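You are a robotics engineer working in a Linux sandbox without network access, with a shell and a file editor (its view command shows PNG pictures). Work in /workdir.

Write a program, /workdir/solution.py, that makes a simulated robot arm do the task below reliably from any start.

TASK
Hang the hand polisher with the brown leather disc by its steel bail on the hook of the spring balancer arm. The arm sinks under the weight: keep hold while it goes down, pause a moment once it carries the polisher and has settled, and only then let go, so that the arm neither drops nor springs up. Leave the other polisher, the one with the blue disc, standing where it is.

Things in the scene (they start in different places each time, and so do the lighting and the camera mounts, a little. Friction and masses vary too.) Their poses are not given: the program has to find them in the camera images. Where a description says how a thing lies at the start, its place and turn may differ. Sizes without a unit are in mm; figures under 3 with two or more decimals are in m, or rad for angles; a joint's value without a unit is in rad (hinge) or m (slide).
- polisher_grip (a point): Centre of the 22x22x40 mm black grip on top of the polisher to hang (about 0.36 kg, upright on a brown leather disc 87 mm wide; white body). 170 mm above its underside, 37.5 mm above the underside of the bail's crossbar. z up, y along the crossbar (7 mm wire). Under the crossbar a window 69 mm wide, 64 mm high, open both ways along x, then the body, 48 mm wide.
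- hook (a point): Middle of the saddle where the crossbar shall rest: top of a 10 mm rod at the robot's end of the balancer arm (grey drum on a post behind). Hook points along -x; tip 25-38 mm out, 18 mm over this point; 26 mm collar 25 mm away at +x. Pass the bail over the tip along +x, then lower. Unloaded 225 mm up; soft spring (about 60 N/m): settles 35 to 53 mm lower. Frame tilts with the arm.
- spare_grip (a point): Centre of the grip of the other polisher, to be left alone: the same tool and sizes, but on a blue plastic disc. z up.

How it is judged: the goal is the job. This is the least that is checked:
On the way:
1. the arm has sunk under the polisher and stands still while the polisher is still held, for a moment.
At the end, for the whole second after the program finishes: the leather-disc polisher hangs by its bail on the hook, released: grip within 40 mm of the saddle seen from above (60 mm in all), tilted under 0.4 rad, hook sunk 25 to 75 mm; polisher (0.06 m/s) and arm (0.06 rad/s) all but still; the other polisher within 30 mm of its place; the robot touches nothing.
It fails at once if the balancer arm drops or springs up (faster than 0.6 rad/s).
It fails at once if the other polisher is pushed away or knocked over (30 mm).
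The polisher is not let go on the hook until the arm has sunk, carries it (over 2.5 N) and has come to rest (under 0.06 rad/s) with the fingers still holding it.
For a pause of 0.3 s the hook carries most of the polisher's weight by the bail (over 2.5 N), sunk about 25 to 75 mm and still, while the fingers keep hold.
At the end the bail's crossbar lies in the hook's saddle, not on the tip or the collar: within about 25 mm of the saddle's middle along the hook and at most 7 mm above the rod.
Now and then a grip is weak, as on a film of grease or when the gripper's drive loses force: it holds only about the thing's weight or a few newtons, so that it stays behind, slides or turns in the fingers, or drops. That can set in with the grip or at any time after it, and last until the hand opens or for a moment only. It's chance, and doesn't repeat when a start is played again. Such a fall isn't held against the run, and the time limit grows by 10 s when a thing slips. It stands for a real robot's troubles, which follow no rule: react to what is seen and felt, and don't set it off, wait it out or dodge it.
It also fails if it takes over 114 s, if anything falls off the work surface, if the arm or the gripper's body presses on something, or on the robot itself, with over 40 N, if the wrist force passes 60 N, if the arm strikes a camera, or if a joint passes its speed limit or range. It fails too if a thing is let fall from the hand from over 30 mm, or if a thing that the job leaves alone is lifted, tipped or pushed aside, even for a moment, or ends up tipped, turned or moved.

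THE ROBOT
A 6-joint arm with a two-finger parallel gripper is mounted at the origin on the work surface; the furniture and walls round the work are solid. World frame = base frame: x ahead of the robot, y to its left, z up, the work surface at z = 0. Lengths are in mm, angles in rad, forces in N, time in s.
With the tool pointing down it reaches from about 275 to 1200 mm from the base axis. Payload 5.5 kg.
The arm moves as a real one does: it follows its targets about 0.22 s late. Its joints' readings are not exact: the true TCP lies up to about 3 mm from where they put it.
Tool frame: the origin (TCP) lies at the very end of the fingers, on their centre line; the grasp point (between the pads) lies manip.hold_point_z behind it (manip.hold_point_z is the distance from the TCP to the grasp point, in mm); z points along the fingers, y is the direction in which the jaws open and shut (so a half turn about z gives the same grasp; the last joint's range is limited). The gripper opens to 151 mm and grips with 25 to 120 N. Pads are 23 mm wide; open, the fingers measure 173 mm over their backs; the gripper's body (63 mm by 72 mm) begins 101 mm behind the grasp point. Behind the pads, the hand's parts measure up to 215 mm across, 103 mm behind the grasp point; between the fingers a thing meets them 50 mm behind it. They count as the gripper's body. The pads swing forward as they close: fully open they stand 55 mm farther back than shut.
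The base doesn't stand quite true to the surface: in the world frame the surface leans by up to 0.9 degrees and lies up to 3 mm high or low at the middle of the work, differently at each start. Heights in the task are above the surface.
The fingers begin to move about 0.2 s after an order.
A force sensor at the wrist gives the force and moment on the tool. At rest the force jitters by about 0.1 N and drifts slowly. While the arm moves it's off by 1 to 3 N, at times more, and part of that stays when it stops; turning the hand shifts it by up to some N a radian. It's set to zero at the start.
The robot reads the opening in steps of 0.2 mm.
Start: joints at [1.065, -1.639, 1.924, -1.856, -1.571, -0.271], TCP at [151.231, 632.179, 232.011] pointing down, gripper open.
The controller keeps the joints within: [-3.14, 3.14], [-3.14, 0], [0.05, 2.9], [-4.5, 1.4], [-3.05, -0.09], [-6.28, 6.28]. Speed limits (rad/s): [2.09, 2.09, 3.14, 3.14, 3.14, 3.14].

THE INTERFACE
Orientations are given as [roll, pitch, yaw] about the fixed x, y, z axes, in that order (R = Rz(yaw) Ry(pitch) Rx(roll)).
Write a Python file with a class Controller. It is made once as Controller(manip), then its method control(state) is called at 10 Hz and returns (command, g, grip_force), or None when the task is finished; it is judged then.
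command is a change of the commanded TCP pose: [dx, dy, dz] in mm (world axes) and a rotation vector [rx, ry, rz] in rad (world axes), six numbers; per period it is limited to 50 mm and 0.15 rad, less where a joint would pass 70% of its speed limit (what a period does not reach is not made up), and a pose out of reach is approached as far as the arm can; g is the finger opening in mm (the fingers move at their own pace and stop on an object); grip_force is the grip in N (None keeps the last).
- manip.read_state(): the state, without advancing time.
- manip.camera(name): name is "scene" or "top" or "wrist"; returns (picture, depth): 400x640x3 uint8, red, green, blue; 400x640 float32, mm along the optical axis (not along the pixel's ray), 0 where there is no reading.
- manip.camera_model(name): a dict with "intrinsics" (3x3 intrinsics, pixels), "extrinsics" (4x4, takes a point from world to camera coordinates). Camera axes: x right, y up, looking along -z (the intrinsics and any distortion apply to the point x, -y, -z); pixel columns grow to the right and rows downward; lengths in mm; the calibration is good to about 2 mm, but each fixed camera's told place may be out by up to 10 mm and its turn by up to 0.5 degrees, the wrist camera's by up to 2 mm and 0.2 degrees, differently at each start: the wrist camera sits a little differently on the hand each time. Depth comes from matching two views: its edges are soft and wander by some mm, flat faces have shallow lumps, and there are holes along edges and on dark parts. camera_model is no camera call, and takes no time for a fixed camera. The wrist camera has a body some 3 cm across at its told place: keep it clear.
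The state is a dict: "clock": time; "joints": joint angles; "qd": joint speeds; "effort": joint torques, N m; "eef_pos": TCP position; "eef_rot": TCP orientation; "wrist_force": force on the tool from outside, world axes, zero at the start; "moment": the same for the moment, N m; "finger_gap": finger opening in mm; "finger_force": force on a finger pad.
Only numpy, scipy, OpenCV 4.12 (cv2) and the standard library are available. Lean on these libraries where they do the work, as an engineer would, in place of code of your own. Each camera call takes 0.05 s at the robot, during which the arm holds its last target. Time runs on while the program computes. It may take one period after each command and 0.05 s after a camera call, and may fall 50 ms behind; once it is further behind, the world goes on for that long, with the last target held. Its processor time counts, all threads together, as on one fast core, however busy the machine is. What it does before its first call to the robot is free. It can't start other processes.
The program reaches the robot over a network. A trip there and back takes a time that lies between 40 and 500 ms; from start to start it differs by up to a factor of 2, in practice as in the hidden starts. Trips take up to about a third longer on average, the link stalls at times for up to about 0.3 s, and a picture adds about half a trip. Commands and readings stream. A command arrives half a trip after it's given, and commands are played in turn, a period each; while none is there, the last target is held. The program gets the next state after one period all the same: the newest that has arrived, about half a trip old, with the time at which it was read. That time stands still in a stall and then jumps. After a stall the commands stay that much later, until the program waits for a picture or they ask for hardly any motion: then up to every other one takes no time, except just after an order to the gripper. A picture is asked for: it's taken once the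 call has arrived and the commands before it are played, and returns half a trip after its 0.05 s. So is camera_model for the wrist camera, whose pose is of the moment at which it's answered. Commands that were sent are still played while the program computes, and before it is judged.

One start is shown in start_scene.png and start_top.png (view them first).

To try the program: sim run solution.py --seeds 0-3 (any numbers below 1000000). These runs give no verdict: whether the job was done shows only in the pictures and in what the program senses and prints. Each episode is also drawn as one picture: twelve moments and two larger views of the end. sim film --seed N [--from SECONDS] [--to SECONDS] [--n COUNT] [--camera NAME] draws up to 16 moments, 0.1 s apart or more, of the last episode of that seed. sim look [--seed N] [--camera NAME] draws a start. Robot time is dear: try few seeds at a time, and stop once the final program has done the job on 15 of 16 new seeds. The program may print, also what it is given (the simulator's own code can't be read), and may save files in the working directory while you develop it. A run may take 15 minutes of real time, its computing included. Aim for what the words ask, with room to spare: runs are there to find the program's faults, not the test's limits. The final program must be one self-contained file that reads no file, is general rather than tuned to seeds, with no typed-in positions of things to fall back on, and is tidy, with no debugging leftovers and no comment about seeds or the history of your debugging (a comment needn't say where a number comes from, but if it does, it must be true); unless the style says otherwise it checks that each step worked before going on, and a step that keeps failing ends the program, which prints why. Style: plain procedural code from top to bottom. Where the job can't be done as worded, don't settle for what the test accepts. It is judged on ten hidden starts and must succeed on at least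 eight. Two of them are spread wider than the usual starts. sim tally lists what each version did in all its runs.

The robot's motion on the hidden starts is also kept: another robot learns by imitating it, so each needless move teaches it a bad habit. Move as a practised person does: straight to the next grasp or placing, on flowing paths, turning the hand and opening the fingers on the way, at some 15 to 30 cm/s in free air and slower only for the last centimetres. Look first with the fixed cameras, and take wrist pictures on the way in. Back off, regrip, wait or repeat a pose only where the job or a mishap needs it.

View /workdir/start_scene.png

View /workdir/start_top.png

```bash
cd /workdir; ls -la; sim --help; sim run --help; sim film --help; sim look --help; nproc; python3 -V
```

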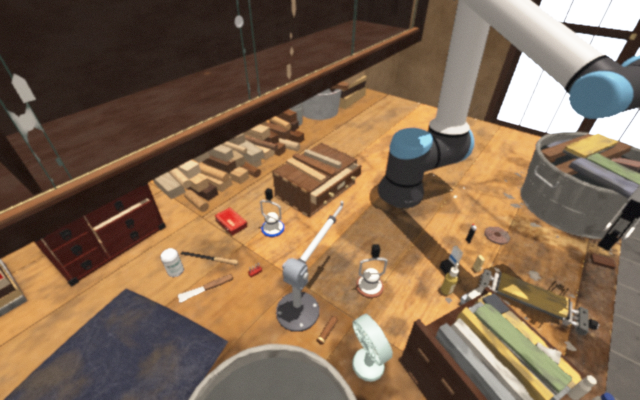

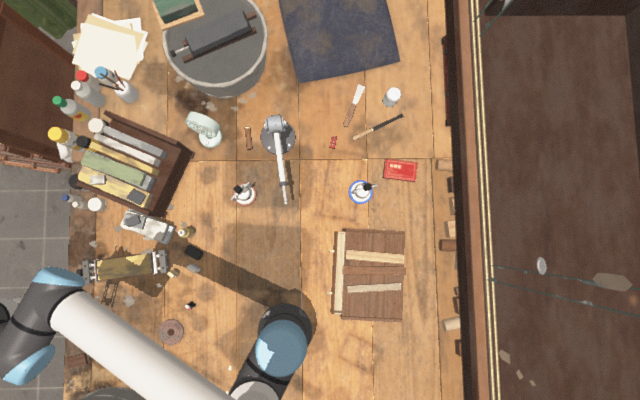

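```text
total 824
drwxr-xr-x  3 agent agent   4096 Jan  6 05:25 .
drwxr-xr-x 23 root  root    4096 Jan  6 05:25 ..
drwxr-xr-x  2 agent agent   4096 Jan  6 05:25 pics
-rw-r--r--  1 agent agent 408628 Jan  1  1970 start_scene.png
-rw-r--r--  1 agent agent 420991 Jan  1  1970 start_top.png
usage: sim [-h] {run,look,film,tally} ...

positional arguments:
  {run,look,film,tally}

options:
  -h, --help            show this help message and exit
usage: sim run [-h] [--seeds SEEDS] [--film] program

positional arguments:
  program

options:
  -h, --help     show this help message and exit
  --seeds SEEDS
  --film
usage: sim film [-h] [--seed SEED] [--from START] [--to STOP] [--n N]
                [--camera CAMERA]

options:
  -h, --help       show this help message and exit
  --seed SEED
  --from START
  --to STOP
  --n N
  --camera CAMERA
usage: sim look [-h] [--seed SEED] [--camera CAMERA]

options:
  -h, --help       show this help message and exit
  --seed SEED
  --camera CAMERA
4
Python 3.13.15
```

```bash
cd /workdir; mkdir -p data; cat > probe.py <<'E'
import numpy as np, pickle, os, glob
class Controller:
    def __init__(s, m):
        s.m=m
    def control(s, st):
        m=s.m
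        d={'st':st,'hz':m.hold_point_z}
        for n in ('scene','top','wrist'):
            d[n]=m.camera(n)+(m.camera_model(n),)
            print(n, m.read_state()['clock'])
        k=len(glob.glob('data/p*.pkl'))
        pickle.dump(d,open(f'data/p{k}.pkl','wb'))
        if k==0:
            print(st, m.hold_point_z, dir(m))
            for n in ('scene','top','wrist'): print(d[n][2])
        return None
E
sim run probe.py --seeds 0-5; ls data pics
```

```text
seed 0: ran (4.29 s)
  peaks (forces smoothed over 0.04 s; joint_speed as a share of its limit): {'wrist_N': 0.03, 'joint_speed': 0.0}
  printed:
    scene 0.5583
    top 1.4083
    wrist 2.725
seed 1: ran (4.21 s)
  peaks (forces smoothed over 0.04 s; joint_speed as a share of its limit): {'wrist_N': 0.04, 'joint_speed': 0.0}
  printed:
    scene 0.5167
    top 1.3417
    wrist 2.6833
seed 2: ran (4.11 s)
  peaks (forces smoothed over 0.04 s; joint_speed as a share of its limit): {'wrist_N': 0.03, 'joint_speed': 0.0}
  printed:
    scene 0.55
    top 1.3167
    wrist 2.575
seed 3: ran (3.82 s)
  peaks (forces smoothed over 0.04 s; joint_speed as a share of its limit): {'wrist_N': 0.04, 'joint_speed': 0.0}
  printed:
    scene 0.4667
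    top 1.2167
    wrist 2.2833
    {'clock': 0.0, 'joints': array([ 1.06500476, -1.63869696,  1.92419834, -1.85629898, -1.57078676,
           -0.27100007]), 'qd': array([-4.34302282e-04,  4.17442709e-04,  7.78904236e-05,  5.21630541e-04,
           -1.41747776e-04, -6.21133230e-04]), 'effort': array([ 7.98922191e-01, -4.09096209e+01, -4.70527741e+01, -4.50181976e+00,
            2.46178284e-02, -1.01461698e-03]), 'eef_pos': array([151.22324565, 632.18279585, 232.00995437]), 'eef_rot': array([-3.14158378e+00, -3.78843894e-06,  1.33600483e+00]), 'wrist_force': array([0., 0., 0.]), 'moment': array([-0.00865089,  0.00135497,  0.00659479]), 'finger_force': 0.0, 'finger_gap': 150.72} 18.0 ['Unreachable', '__class__', '__delattr__', '__dict__', '__dir__', '__doc__', '__eq__', '__format__', '__ge__', '__getattribute__', '__getstate__', '__gt__', '__hash__', '__init__', '__init_subclass__', '__le__', '__lt__', '__module__', '__ne__', '__new__', '__reduce__', '__reduce_ex__', '__repr__', '__setattr__', '__sizeof__', '__str__', '__subclasshook__', '__weakref__', 'camera', 'camera_model', 'hold_point_z', 'read_state']
    {'intrinsics': array([[334.52284437,   0.        , 316.85599074],
           [  0.        , 334.52284437, 198.24204649],
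           [  0.        ,   0.        ,   1.        ]]), 'extrinsics': array([[-5.95199511e-01,  8.03539445e-01,  7.86776482e-03,
             3.34576600e+02],
           [-5.13661277e-01, -3.87973309e-01,  7.65263879e-01,
             3.34873363e+01],
           [ 6.17972196e-01,  4.51443321e-01,  6.43668621e-01,
            -1.43294504e+03],
           [ 0.00000000e+00,  0.00000000e+00,  0.00000000e+00,
             1.00000000e+00]])}
    {'intrinsics': array([[431.91002726,   0.        , 312.69822504],
           [  0.        , 431.91002726, 192.73227788],
           [  0.        ,   0.        ,   1.        ]]), 'extrinsics': array([[-1.22785474e-02, -9.99907765e-01, -5.80506397e-03,
            -7.42824030e+01],
           [ 9.95423228e-01, -1.27733104e-02,  9.47071231e-02,
            -4.86675774e+02],
           [-9.47725377e-02, -4.61562962e-03,  9.95488253e-01,
            -1.52047337e+03],
           [ 0.00000000e+00,  0.00000000e+00,  0.00000000e+00,
             1.00000000e+00]])}
    {'intrinsics': array([[287.63151905,   0.        , 318.76838289],
           [  0.        , 287.63151905, 200.51941352],
           [  0.        ,   0.        ,   1.        ]]), 'extrinsics': array([[ 9.72502930e-01, -2.32886224e-01, -1.43445277e-03,
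            -1.67403707e+01],
           [ 2.19099069e-01,  9.16982943e-01, -3.33373484e-01,
            -5.46613349e+02],
           [ 7.89534605e-02,  3.23892403e-01,  9.42793754e-01,
            -6.74756581e+02],
           [ 0.00000000e+00,  0.00000000e+00,  0.00000000e+00,
             1.00000000e+00]])}
seed 4: ran (4.53 s)
  peaks (forces smoothed over 0.04 s; joint_speed as a share of its limit): {'wrist_N': 0.04, 'joint_speed': 0.0}
  printed:
    scene 0.6417
    top 1.4917
    wrist 2.8583
seed 5: ran (3.62 s)
  peaks (forces smoothed over 0.04 s; joint_speed as a share of its limit): {'wrist_N': 0.04, 'joint_speed': 0.0}
  printed:
    scene 0.5167
    top 1.1333
    wrist 2.1083
6 run
data:
p0.pkl
p1.pkl
p2.pkl
p3.pkl
p4.pkl
p5.pkl

pics:
```

```bash
cd /workdir; cat > v.py <<'E'
import pickle,numpy as np,cv2
def cloud(dep,M):
    K=M['intrinsics'];E=M['extrinsics']
    v,u=np.mgrid[:400,:640]
    p=np.stack([(u-K[0,2])/K[0,0]*dep,-(v-K[1,2])/K[1,1]*dep,-dep],-1)
    return (p-E[:3,3])@E[:3,:3]
def proj(P,M):
    K=M['intrinsics'];E=M['extrinsics']
    p=np.asarray(P,float)@E[:3,:3].T+E[:3,3]
    return np.stack([K[0,2]+K[0,0]*p[...,0]/-p[...,2],K[1,2]+K[1,1]*p[...,1]/p[...,2]],-1)
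if __name__=='__main__':
  for n in('top','scene'):
    rows=[]
    for k in range(6):
        d=pickle.load(open(f'data/p{k}.pkl','rb'))
        im,dep,M=d[n]
        E=M['extrinsics'];print(n,-E[:3,:3].T@E[:3,3], M['intrinsics'][0])
        P=cloud(dep,M)
        u,v=proj([560,0,100],M).astype(int)
        sl=np.s_[v-80:v+80,u-130:u+130]
        z=cv2.applyColorMap(np.clip((P[...,2]+20)/320*255,0,255).astype(np.uint8),cv2.COLORMAP_TURBO); z[dep==0]=0
        rows.append(cv2.resize(np.hstack([im[sl][...,::-1],z[sl]]),None,fx=3,fy=3,interpolation=cv2.INTER_NEAREST))
    cv2.imwrite(f'pics/{n}a.png',np.vstack(rows[:3]));cv2.imwrite(f'pics/{n}b.png',np.vstack(rows[3:]))
  cv2.imwrite('pics/w.png',d['wrist'][0][...,::-1])
  from scipy.spatial.transform import Rotation as R
  for k in range(6):
    d=pickle.load(open(f'data/p{k}.pkl','rb'))
    E=d['wrist'][2]['extrinsics'];Rt=R.from_euler('xyz',d['st']['eef_rot']).as_matrix()
    print(Rt.T@(-E[:3,:3].T@E[:3,3]-d['st']['eef_pos']),(Rt.T@E[:3,:3].T).round(3).tolist(),d['wrist'][2]['intrinsics'][0])
E
python3 v.py
```

View /workdir/pics/topa.png

View /workdir/pics/scenea.png

View /workdir/pics/w.png

```text
top [ 339.43716974  -87.50995421 1559.27382916] [431.91002726   0.         312.69822504]
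top [ 343.76410923  -96.91829811 1568.44175578] [431.91002726   0.         312.69822504]
top [ 363.69955632  -74.88296626 1546.59839872] [431.91002726   0.         312.69822504]
top [ 377.21316821  -69.88930796 1537.37229   ] [431.91002726   0.         312.69822504]
top [ 337.2485475   -94.19649033 1561.29493351] [431.91002726   0.         312.69822504]
top [ 374.63837126  -69.47053194 1534.92031382] [431.91002726   0.         312.69822504]
scene [1101.86116931  391.04016474  894.08273917] [334.52284437   0.         316.85599074]
scene [1101.91357569  373.10685482  886.27521992] [334.52284437   0.         316.85599074]
scene [1110.42367545  372.02718867  882.14329816] [334.52284437   0.         316.85599074]
scene [1138.90558556  399.64596232  865.99305018] [334.52284437   0.         316.85599074]
scene [1119.24789226  398.24903606  880.61946245] [334.52284437   0.         316.85599074]
scene [1129.08608223  406.85602291  895.9019505 ] [334.52284437   0.         316.85599074]
[  90.26865788   17.57399789 -221.89573982] [[-0.0, 0.943, 0.333], [1.0, -0.0, 0.001], [0.001, 0.333, -0.943]] [287.63151905   0.         318.76838289]
[  90.27033476   17.57208441 -221.90520404] [[-0.0, 0.943, 0.333], [1.0, -0.0, 0.001], [0.001, 0.333, -0.943]] [287.63151905   0.         318.76838289]
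[  90.27623253   17.56797257 -221.9022973 ] [[-0.0, 0.943, 0.333], [1.0, -0.0, 0.001], [0.001, 0.333, -0.943]] [287.63151905   0.         318.76838289]
[  90.26917993   17.56786371 -221.89786626] [[-0.0, 0.943, 0.333], [1.0, -0.0, 0.001], [0.001, 0.333, -0.943]] [287.63151905   0.         318.76838289]
[  90.26774078   17.57184018 -221.89131252] [[-0.0, 0.943, 0.333], [1.0, -0.0, 0.001], [0.001, 0.333, -0.943]] [287.63151905   0.         318.76838289]
[  90.27285865   17.5714532  -221.90339818] [[-0.0, 0.943, 0.333], [1.0, -0.0, 0.001], [0.001, 0.333, -0.943]] [287.63151905   0.         318.76838289]
```

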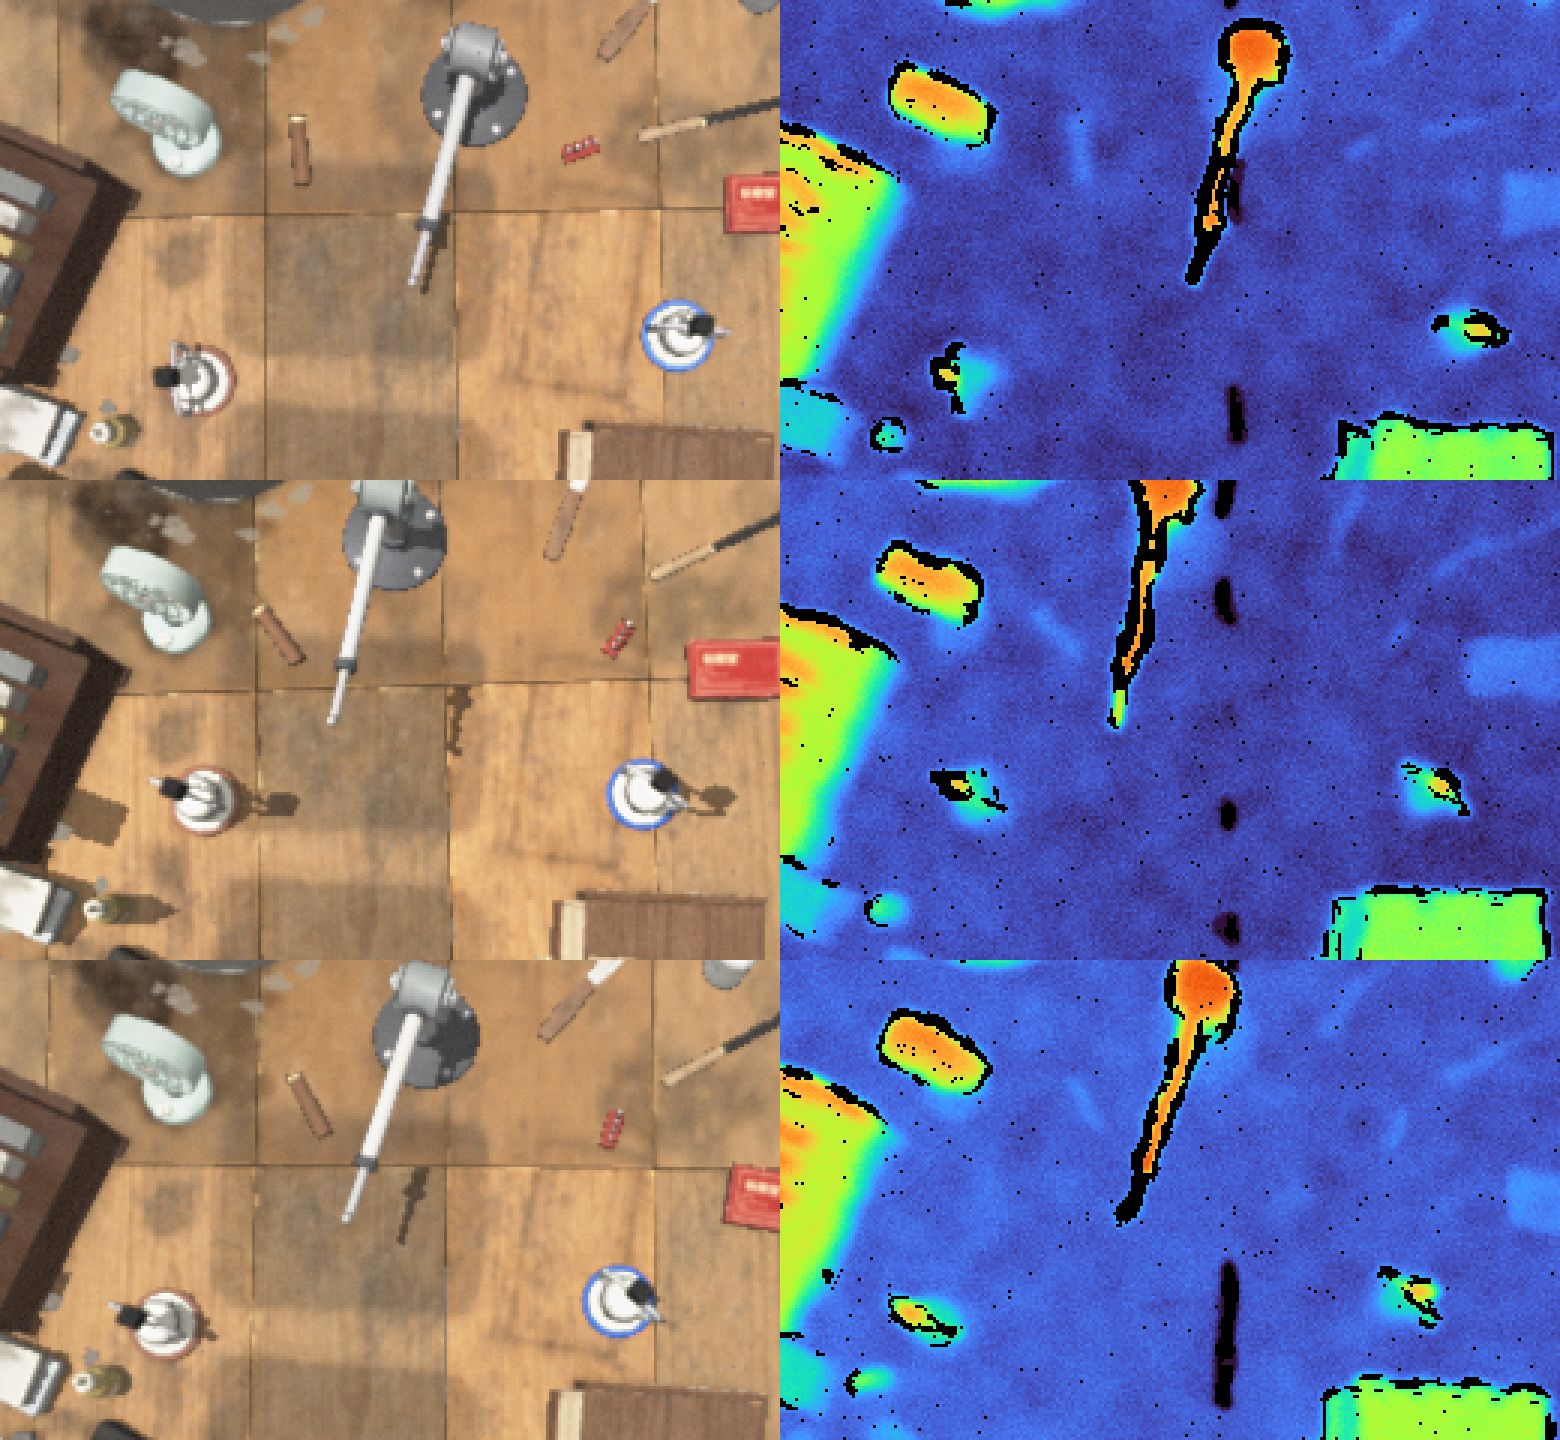

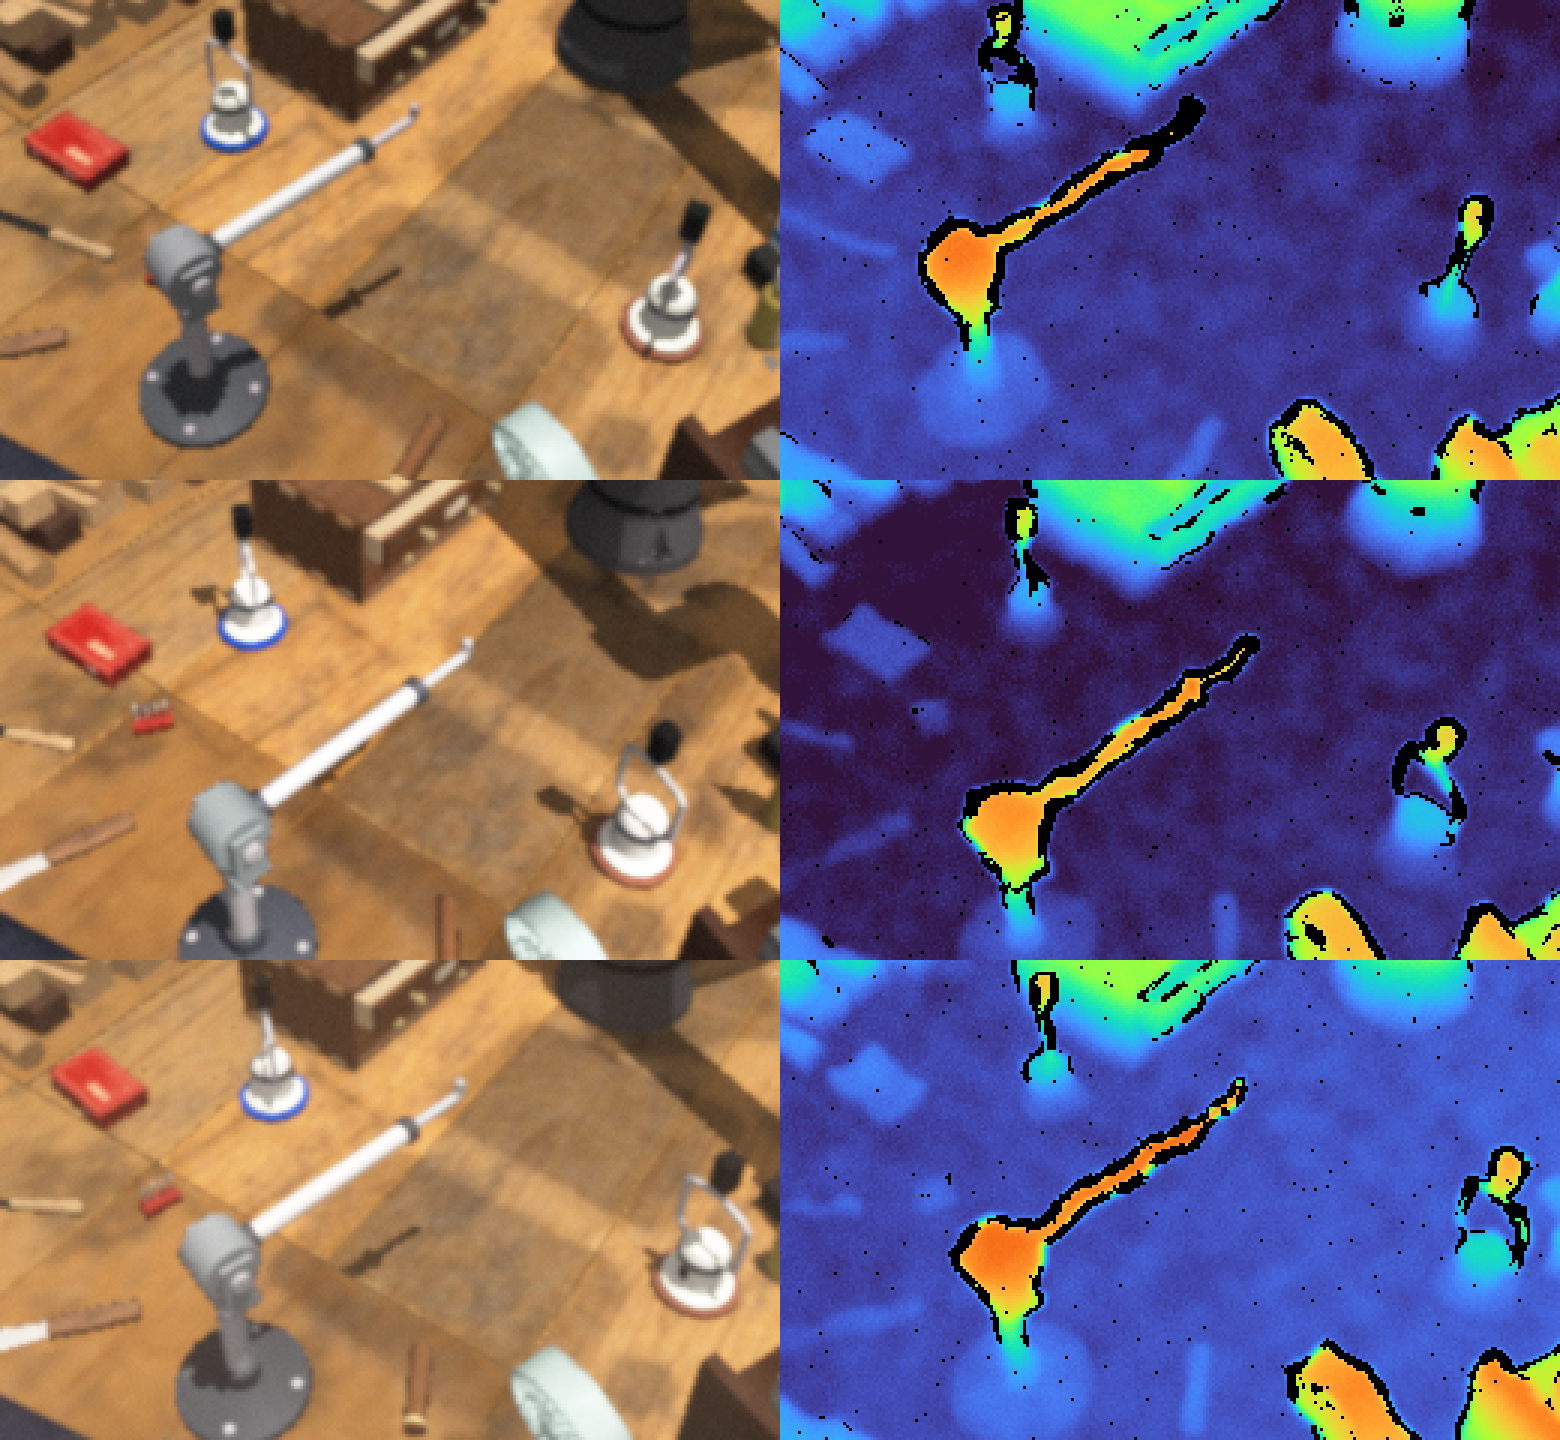

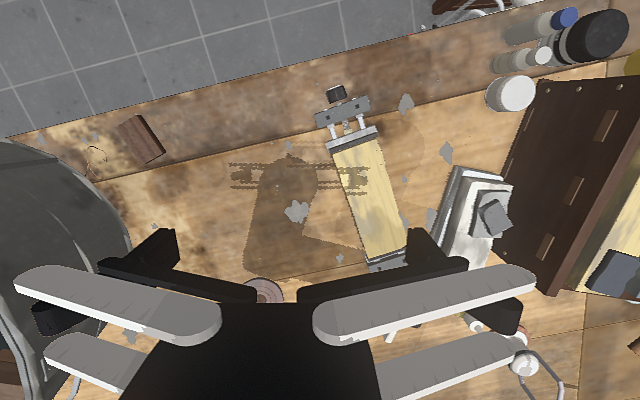

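View /workdir/pics/topb.png

View /workdir/pics/sceneb.png

```bash
cd /workdir; for s in 6 7 8 9 10 11 12 13 14 15 16 17; do sim look --seed $s --camera top; done; ls pics; sim tally
```

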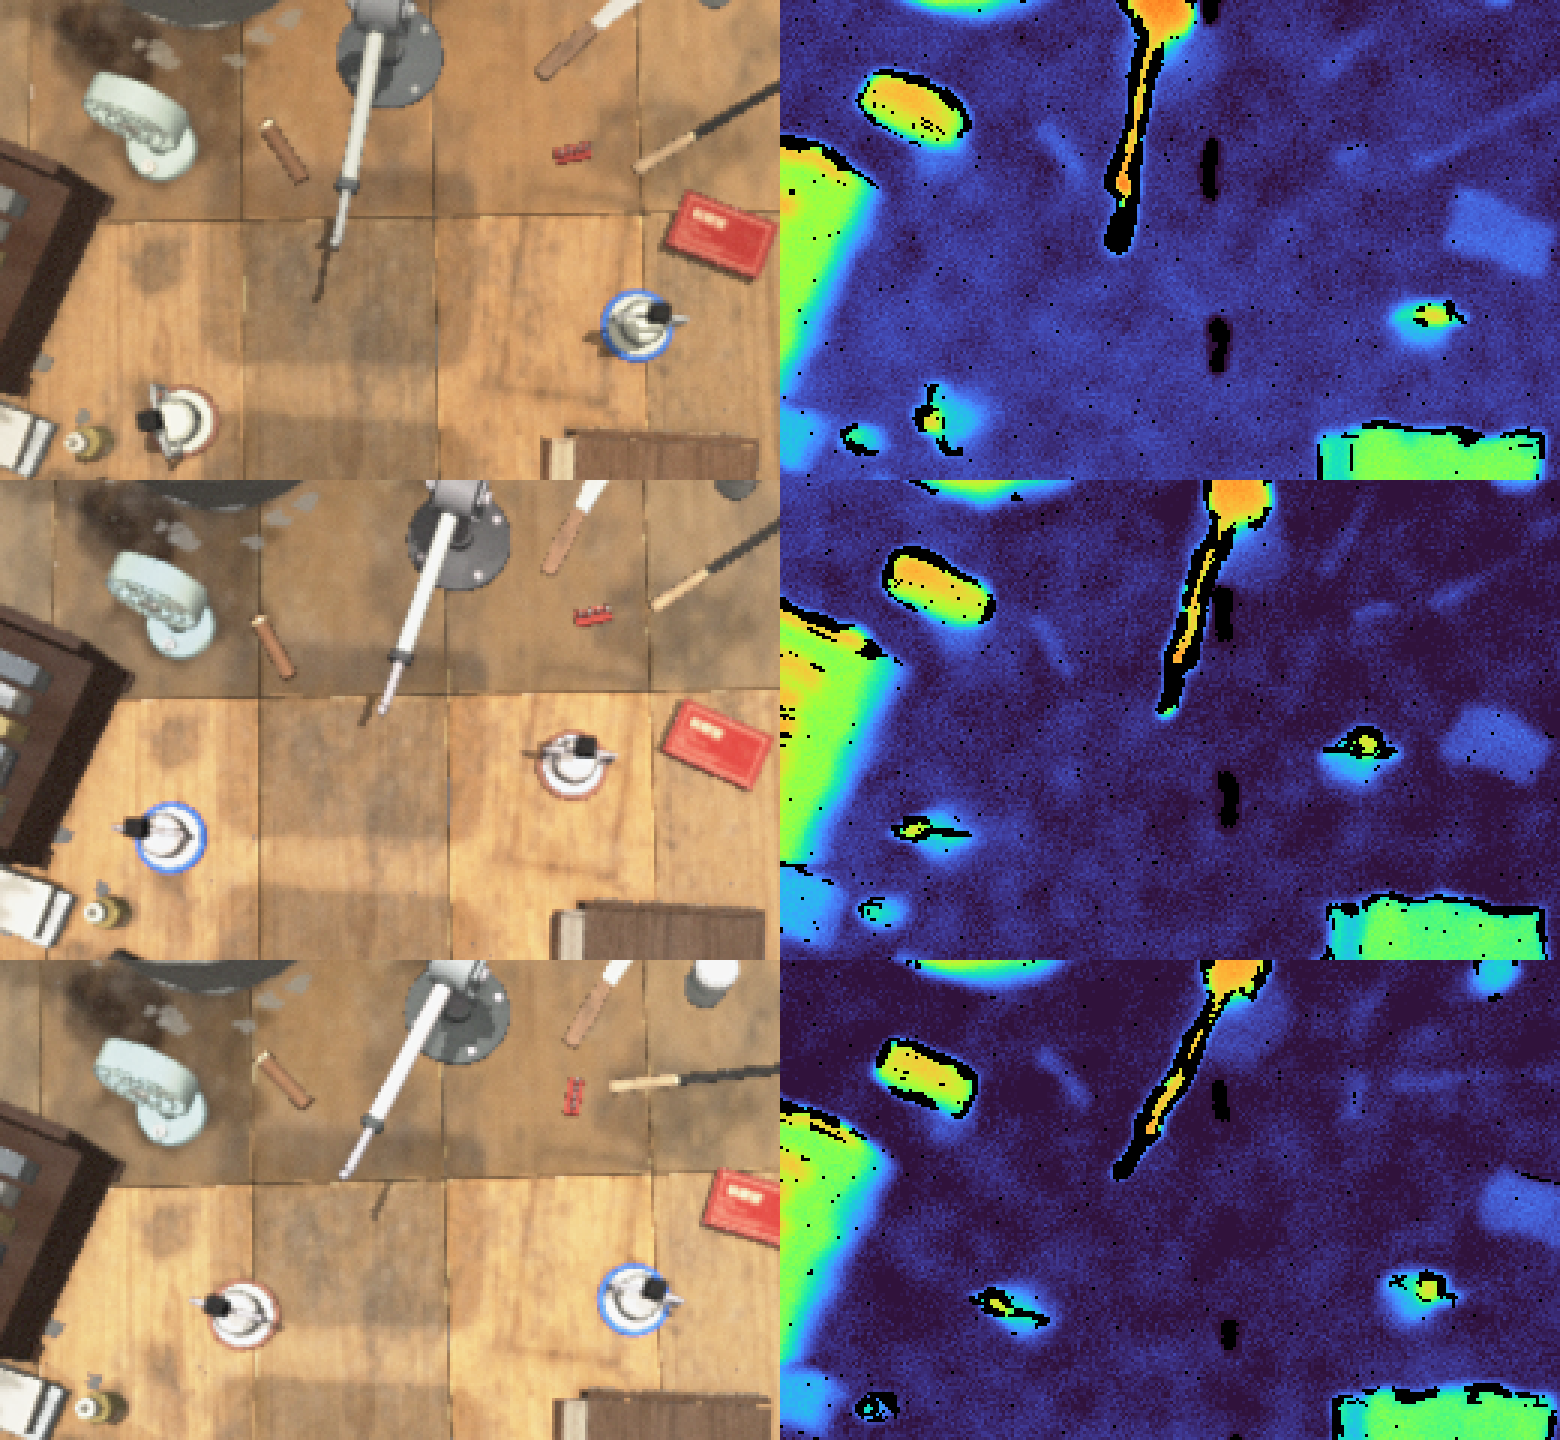

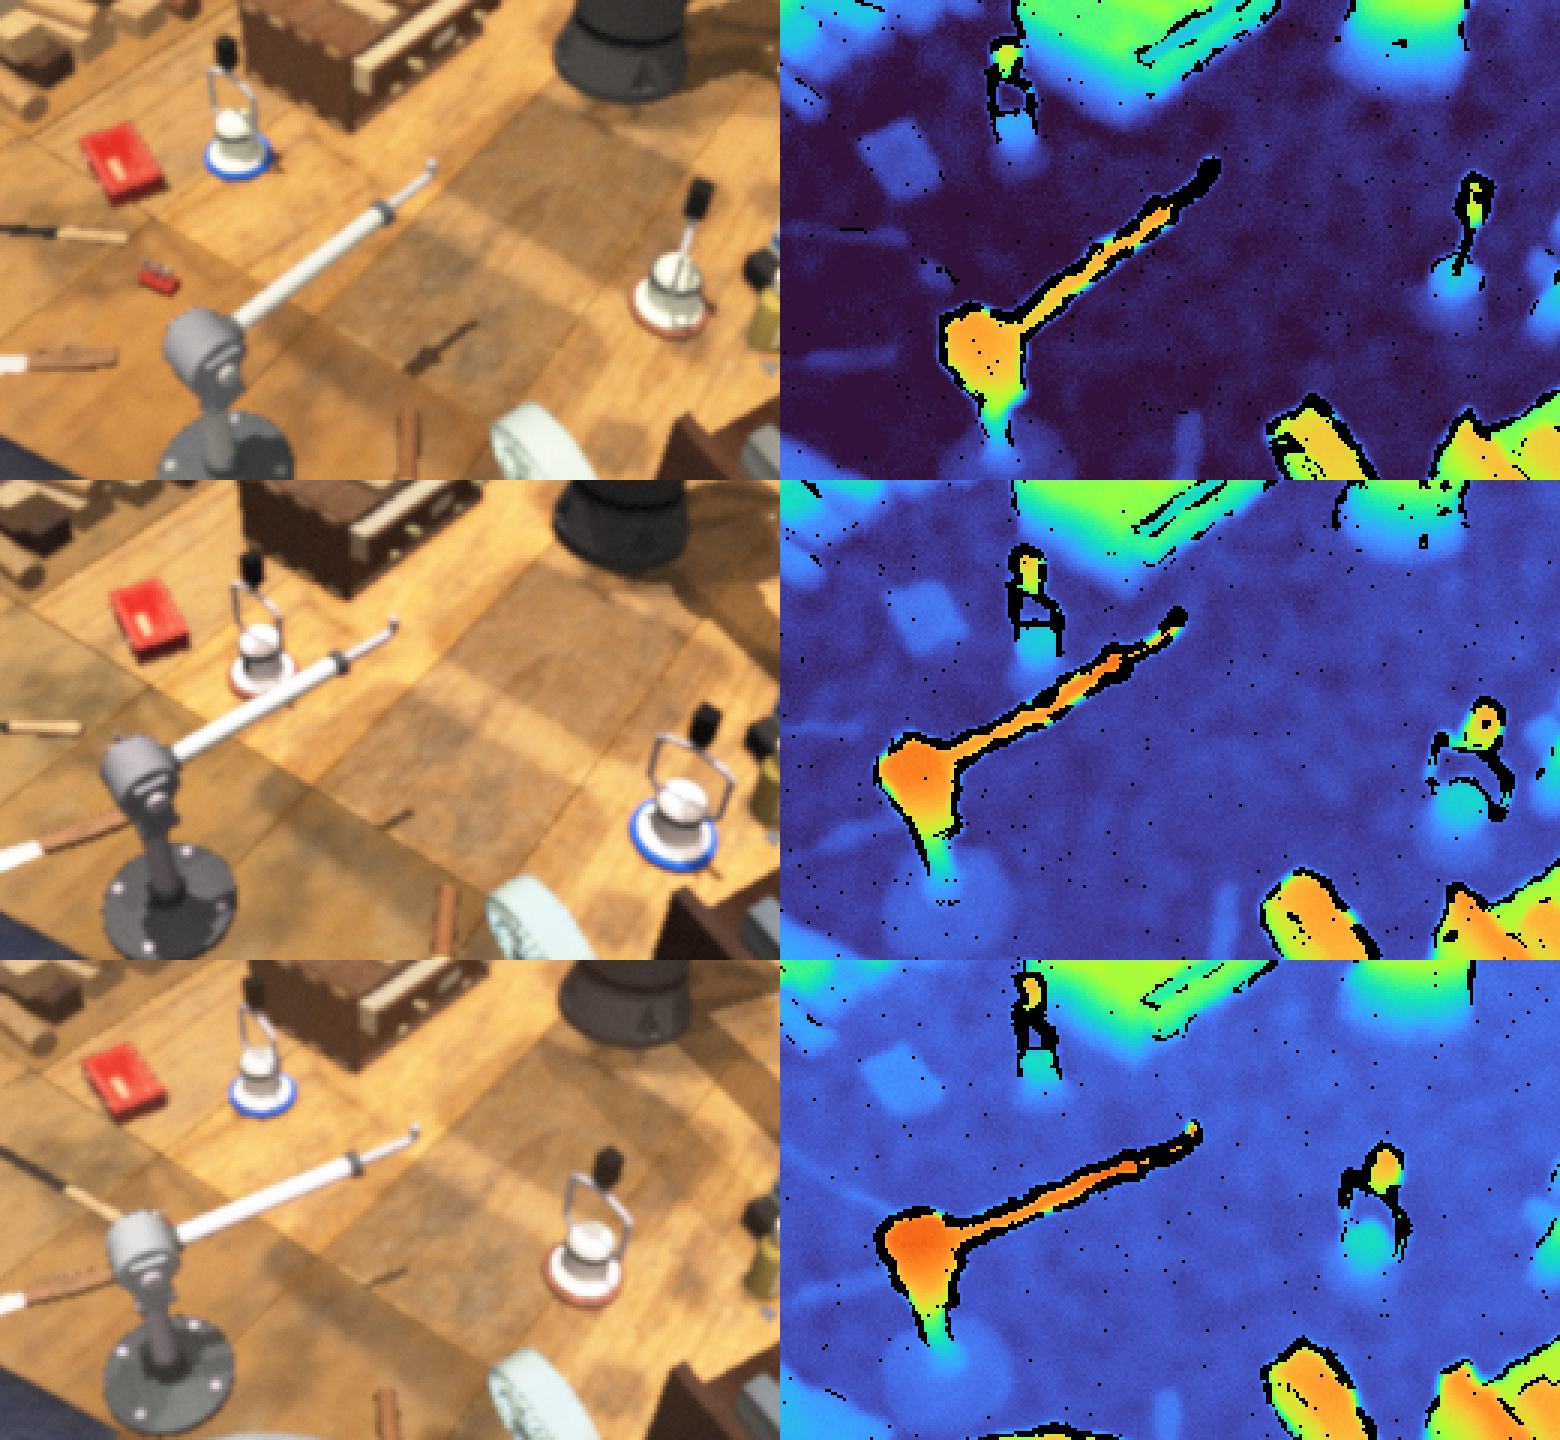

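```text
picture: /workdir/pics/look_1.png
picture: /workdir/pics/look_2.png
picture: /workdir/pics/look_3.png
picture: /workdir/pics/look_4.png
picture: /workdir/pics/look_5.png
picture: /workdir/pics/look_6.png
picture: /workdir/pics/look_7.png
picture: /workdir/pics/look_8.png
picture: /workdir/pics/look_9.png
picture: /workdir/pics/look_10.png
picture: /workdir/pics/look_11.png
picture: /workdir/pics/look_12.png
look_1.png
look_10.png
look_11.png
look_12.png
look_2.png
look_3.png
look_4.png
look_5.png
look_6.png
look_7.png
look_8.png
look_9.png
scenea.png
sceneb.png
topa.png
topb.png
w.png
version 1, probe.py: 6 runs, on seeds 0-5; peak wrist force 0 N, highest fall 0 mm, largest shift of a thing to be left alone 0 mm
The program as it stands hasn't run.
```

```bash
cd /workdir; python3 -c "
import cv2,numpy as np
ims=[cv2.imread(f'pics/look_{i}.png') for i in range(1,13)];print(ims[0].shape)
c=[cv2.resize(i[80:260,180:420],None,fx=2,fy=2,interpolation=cv2.INTER_CUBIC) for i in ims]
cv2.imwrite('pics/m.png',np.vstack([np.hstack(c[i:i+3]) for i in range(0,12,3)]))"
```

View /workdir/pics/m.png

```text
(400, 640, 3)
```

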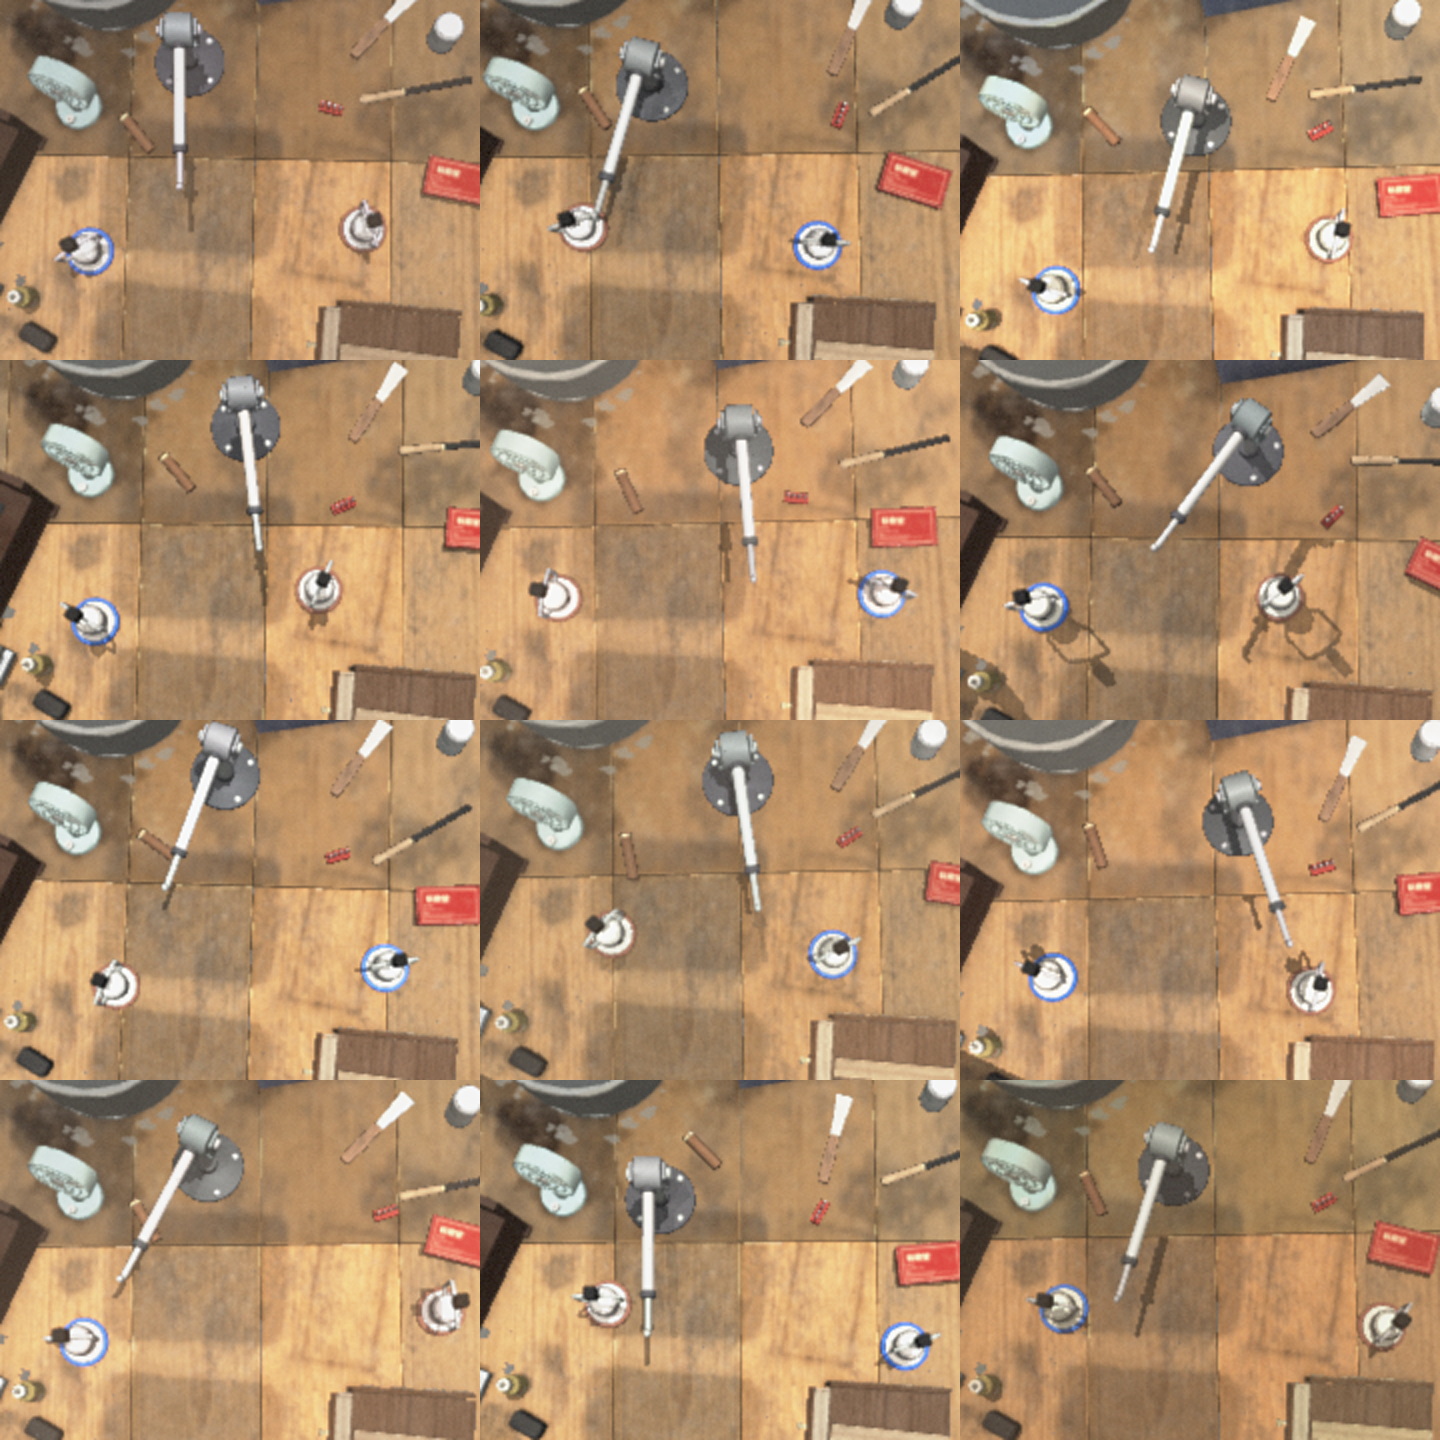

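```bash
cd /workdir; cat > v2.py <<'E'
from v import *
def plane(P,dep):
    m=(dep>0)&(abs(P[...,2])<30)&(P[...,0]>250)&(P[...,0]<900)&(abs(P[...,1])<400)
    q=P[m][::5];A=np.c_[q[:,:2],np.ones(len(q))];k=np.ones(len(q),bool)
    for t in(15,8,5,4):
        c=np.linalg.lstsq(A[k],q[k,2],rcond=None)[0];k=abs(A@c-q[:,2])<t
    return c
rows=[]
for k in range(6):
    d=pickle.load(open(f'data/p{k}.pkl','rb'))
    row=[]
    for n in('top','scene'):
        im,dep,M=d[n];P=cloud(dep,M);c=plane(P,dep);print(k,n,c[:2]*57.3,c@[550,0,1])
        H=P[...,2]-P[...,0]*c[0]-P[...,1]*c[1]-c[2]
        m=(dep>0)&(H>200)&(H<280)&(abs(P[...,1])<150)&(P[...,0]>400)&(P[...,0]<900)
        print('  ',np.percentile(H[m],[10,30,50,90,99]).round())
        X,Y=np.meshgrid(np.arange(900,400,-1.),np.arange(180,-180,-1.),indexing='ij')
        uv=proj(np.stack([X,Y,222+X*c[0]+Y*c[1]+c[2]],-1),M).astype('f4')
        row.append(cv2.remap(im,uv,None,cv2.INTER_CUBIC)[...,::-1])
    rows.append(np.hstack(row))
cv2.imwrite('pics/m.png',np.vstack([np.hstack(rows[i:i+2]) for i in(0,2,4)]))
E
python3 v2.py
```

View /workdir/pics/m.png

```text
0 top [ 0.63171999 -0.27042476] 3.6372047548811057
   [204. 212. 217. 225. 230.]
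0 scene [1.03942515 0.01734062] -3.1132712098259727
   [204. 208. 214. 222. 224.]
1 top [0.44781159 0.78916085] 4.582569064502673
   [203. 210. 215. 222. 226.]
1 scene [0.24512658 1.09023545] -11.82604543295204
   [204. 209. 214. 222. 226.]
2 top [-0.11235358  0.54066758] 15.204831557887253
   [205. 209. 214. 221. 225.]
2 scene [-0.32182634  0.91358241] 8.481775243473429
   [203. 209. 212. 220. 222.]
3 top [-0.76217494  0.32337658] -4.641540783092827
   [203. 209. 216. 225. 229.]
3 scene [-0.57453238  0.29993042] -15.664065217807295
   [203. 209. 214. 222. 225.]
4 top [-0.04299572  0.74259168] -12.62243126489013
   [204. 209. 213. 221. 225.]
4 scene [-0.05895658  0.65147519] 0.9199688152842468
   [203. 208. 213. 221. 223.]
5 top [-0.74480143 -0.03943977] -14.413629261253384
   [203. 210. 214. 223. 226.]
5 scene [-0.77833246 -0.25077291] 10.949639062000623
   [203. 208. 213. 222. 225.]
```

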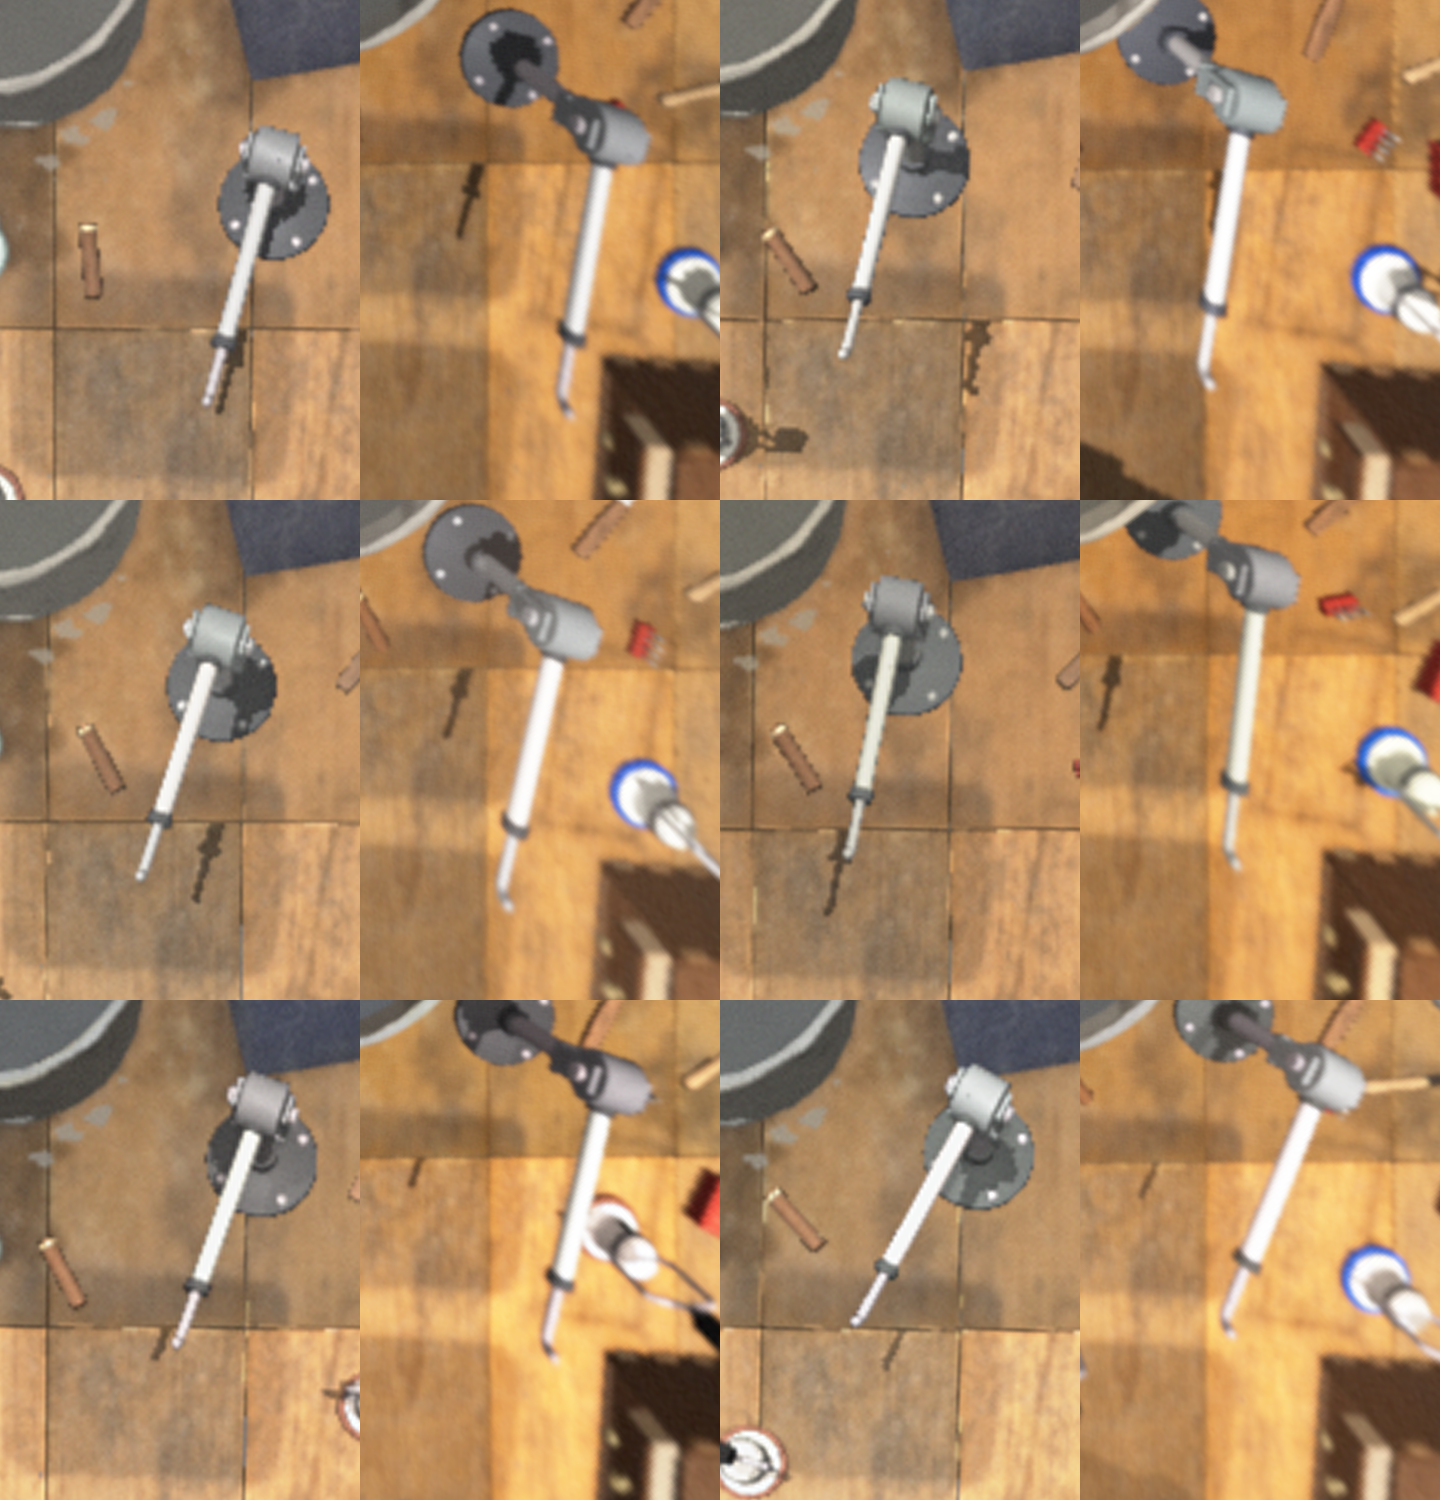

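```bash
cd /workdir; cat > co.py <<'E'
import numpy as np, cv2
from scipy import ndimage
from scipy.spatial.transform import Rotation as Rot
CELL=3.
GX,GY=np.meshgrid(np.arange(250,950,CELL),np.arange(-450,450,CELL),indexing='ij')
def project(view,P):
    p=P@view['E'][:3,:3].T+view['E'][:3,3];K=view['K']
    return np.stack([K[0,2]-K[0,0]*p[...,0]/p[...,2],K[1,2]+K[1,1]*p[...,1]/p[...,2]],-1)
def sample(view,img,P):
    uv=project(view,P).astype('f4')
    return cv2.remap(img,uv,None,cv2.INTER_LINEAR)
def cloud(view):
    K,E,dep=view['K'],view['E'],view['depth']
    v,u=np.mgrid[:400,:640].astype('f4')
    p=np.stack([(u-K[0,2])/K[0,0]*dep,-(v-K[1,2])/K[1,1]*dep,-dep],-1)
    return (p-E[:3,3])@E[:3,:3]
def mkview(im,dep,M):
    view=dict(rgb=im.astype('f4'),depth=dep,K=M['intrinsics'],E=M['extrinsics'])
    P=cloud(view)
    m=(dep>0)&(abs(P[...,2])<30)&(P[...,0]>250)&(P[...,0]<900)&(abs(P[...,1])<400)
    q=P[m][::5];A=np.c_[q[:,:2],np.ones(len(q))];k=np.ones(len(q),bool)
    for t in(15,8,5,4):
        c=np.linalg.lstsq(A[k],q[k,2],rcond=None)[0];k=abs(A@c-q[:,2])<t
    view['plane']=c
    view['height']=np.where(dep>0,P[...,2]-P[...,:2]@c[:2]-c[2],-99).astype('f4')
    return view
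def layer(view,img,h):
    c=view['plane']
    return sample(view,img,np.stack([GX,GY,h+GX*c[0]+GY*c[1]+c[2]],-1))
def ring(a,r0,r1):
    n=int(r1/CELL)+1;r=np.hypot(*np.mgrid[-n:n+1,-n:n+1])*CELL
    k=((r>=r0)&(r<=r1)).astype('f4')
    return cv2.filter2D(a,-1,k/k.sum())
def polishers(view):
    rgb=view['rgb'];H=view['height']
    dark=np.clip((100-rgb.max(-1))/40,0,1);white=np.clip((rgb.min(-1)-110)/70,0,1)
    tall=((H>35)&(H<200)|(H<-90)).astype('f4');low=(abs(H)<20).astype('f4')
    s=ring(layer(view,dark,185),0,9)+ring(layer(view,white,20),0,33)+ring(layer(view,tall,60),0,20)+ring(layer(view,low,0),55,70)
    blue=ring(layer(view,(rgb[...,2]-rgb[...,0]>25).astype('f4'),6),35,45)
    out=[]
    for i in range(4):
        j=np.unravel_index(s.argmax(),s.shape);out.append((GX[j],GY[j],s[j],blue[j]))
        s[np.hypot(GX-GX[j],GY-GY[j])<80]=0
    return np.array(out)
if __name__=='__main__':
    import pickle
    np.set_printoptions(precision=2,suppress=True)
    for k in range(6):
        d=pickle.load(open(f'data/p{k}.pkl','rb'))
        for n in('top','scene'): print(k,n,polishers(mkview(*d[n])).round(2).tolist())
E
python3 co.py
```

```text
0 top [[454.0, -330.0, 3.63, 0.51], [406.0, 237.0, 3.49, 0.0], [358.0, 447.0, 2.77, 0.0], [700.0, 249.0, 2.61, 0.0]]
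0 scene [[469.0, -315.0, 3.34, 0.19], [421.0, 249.0, 3.32, 0.0], [886.0, -450.0, 3.07, -0.0], [442.0, -156.0, 2.62, -0.0]]
1 top [[475.0, -291.0, 3.73, 0.49], [484.0, 234.0, 3.49, 0.0], [763.0, 288.0, 2.79, 0.0], [946.0, 351.0, 2.79, 0.0]]
1 scene [[475.0, -276.0, 3.71, 0.19], [886.0, -429.0, 3.6, 0.0], [481.0, 243.0, 3.53, 0.0], [319.0, 447.0, 2.75, 0.0]]
2 top [[451.0, -261.0, 3.7, 0.55], [424.0, 264.0, 3.54, 0.0], [769.0, 300.0, 2.87, 0.0], [367.0, 447.0, 2.76, 0.0]]
2 scene [[454.0, -252.0, 3.59, 0.15], [421.0, 273.0, 3.44, 0.0], [835.0, -450.0, 3.11, -0.0], [643.0, 270.0, 2.66, 0.0]]
3 top [[367.0, 249.0, 3.64, 0.0], [469.0, -285.0, 3.48, 0.65], [751.0, 303.0, 2.83, 0.0], [742.0, 36.0, 2.62, -0.0]]
3 scene [[490.0, -294.0, 3.5, 0.18], [382.0, 240.0, 3.49, 0.0], [889.0, -444.0, 3.45, -0.0], [655.0, 258.0, 2.64, 0.0]]
4 top [[442.0, 270.0, 3.71, 0.37], [517.0, -213.0, 3.62, 0.0], [757.0, 282.0, 2.86, 0.0], [892.0, -450.0, 2.8, 0.0]]
4 scene [[451.0, 270.0, 3.33, 0.28], [547.0, -198.0, 3.25, -0.0], [886.0, -432.0, 3.01, 0.0], [460.0, -276.0, 2.77, -0.0]]
5 top [[451.0, -276.0, 3.68, 0.62], [448.0, 183.0, 3.67, -0.0], [757.0, 303.0, 2.93, 0.0], [844.0, -393.0, 2.67, 0.0]]
5 scene [[469.0, -270.0, 3.59, 0.13], [463.0, 183.0, 3.53, 0.0], [823.0, -414.0, 3.26, 0.0], [652.0, 261.0, 2.66, 0.0]]
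```

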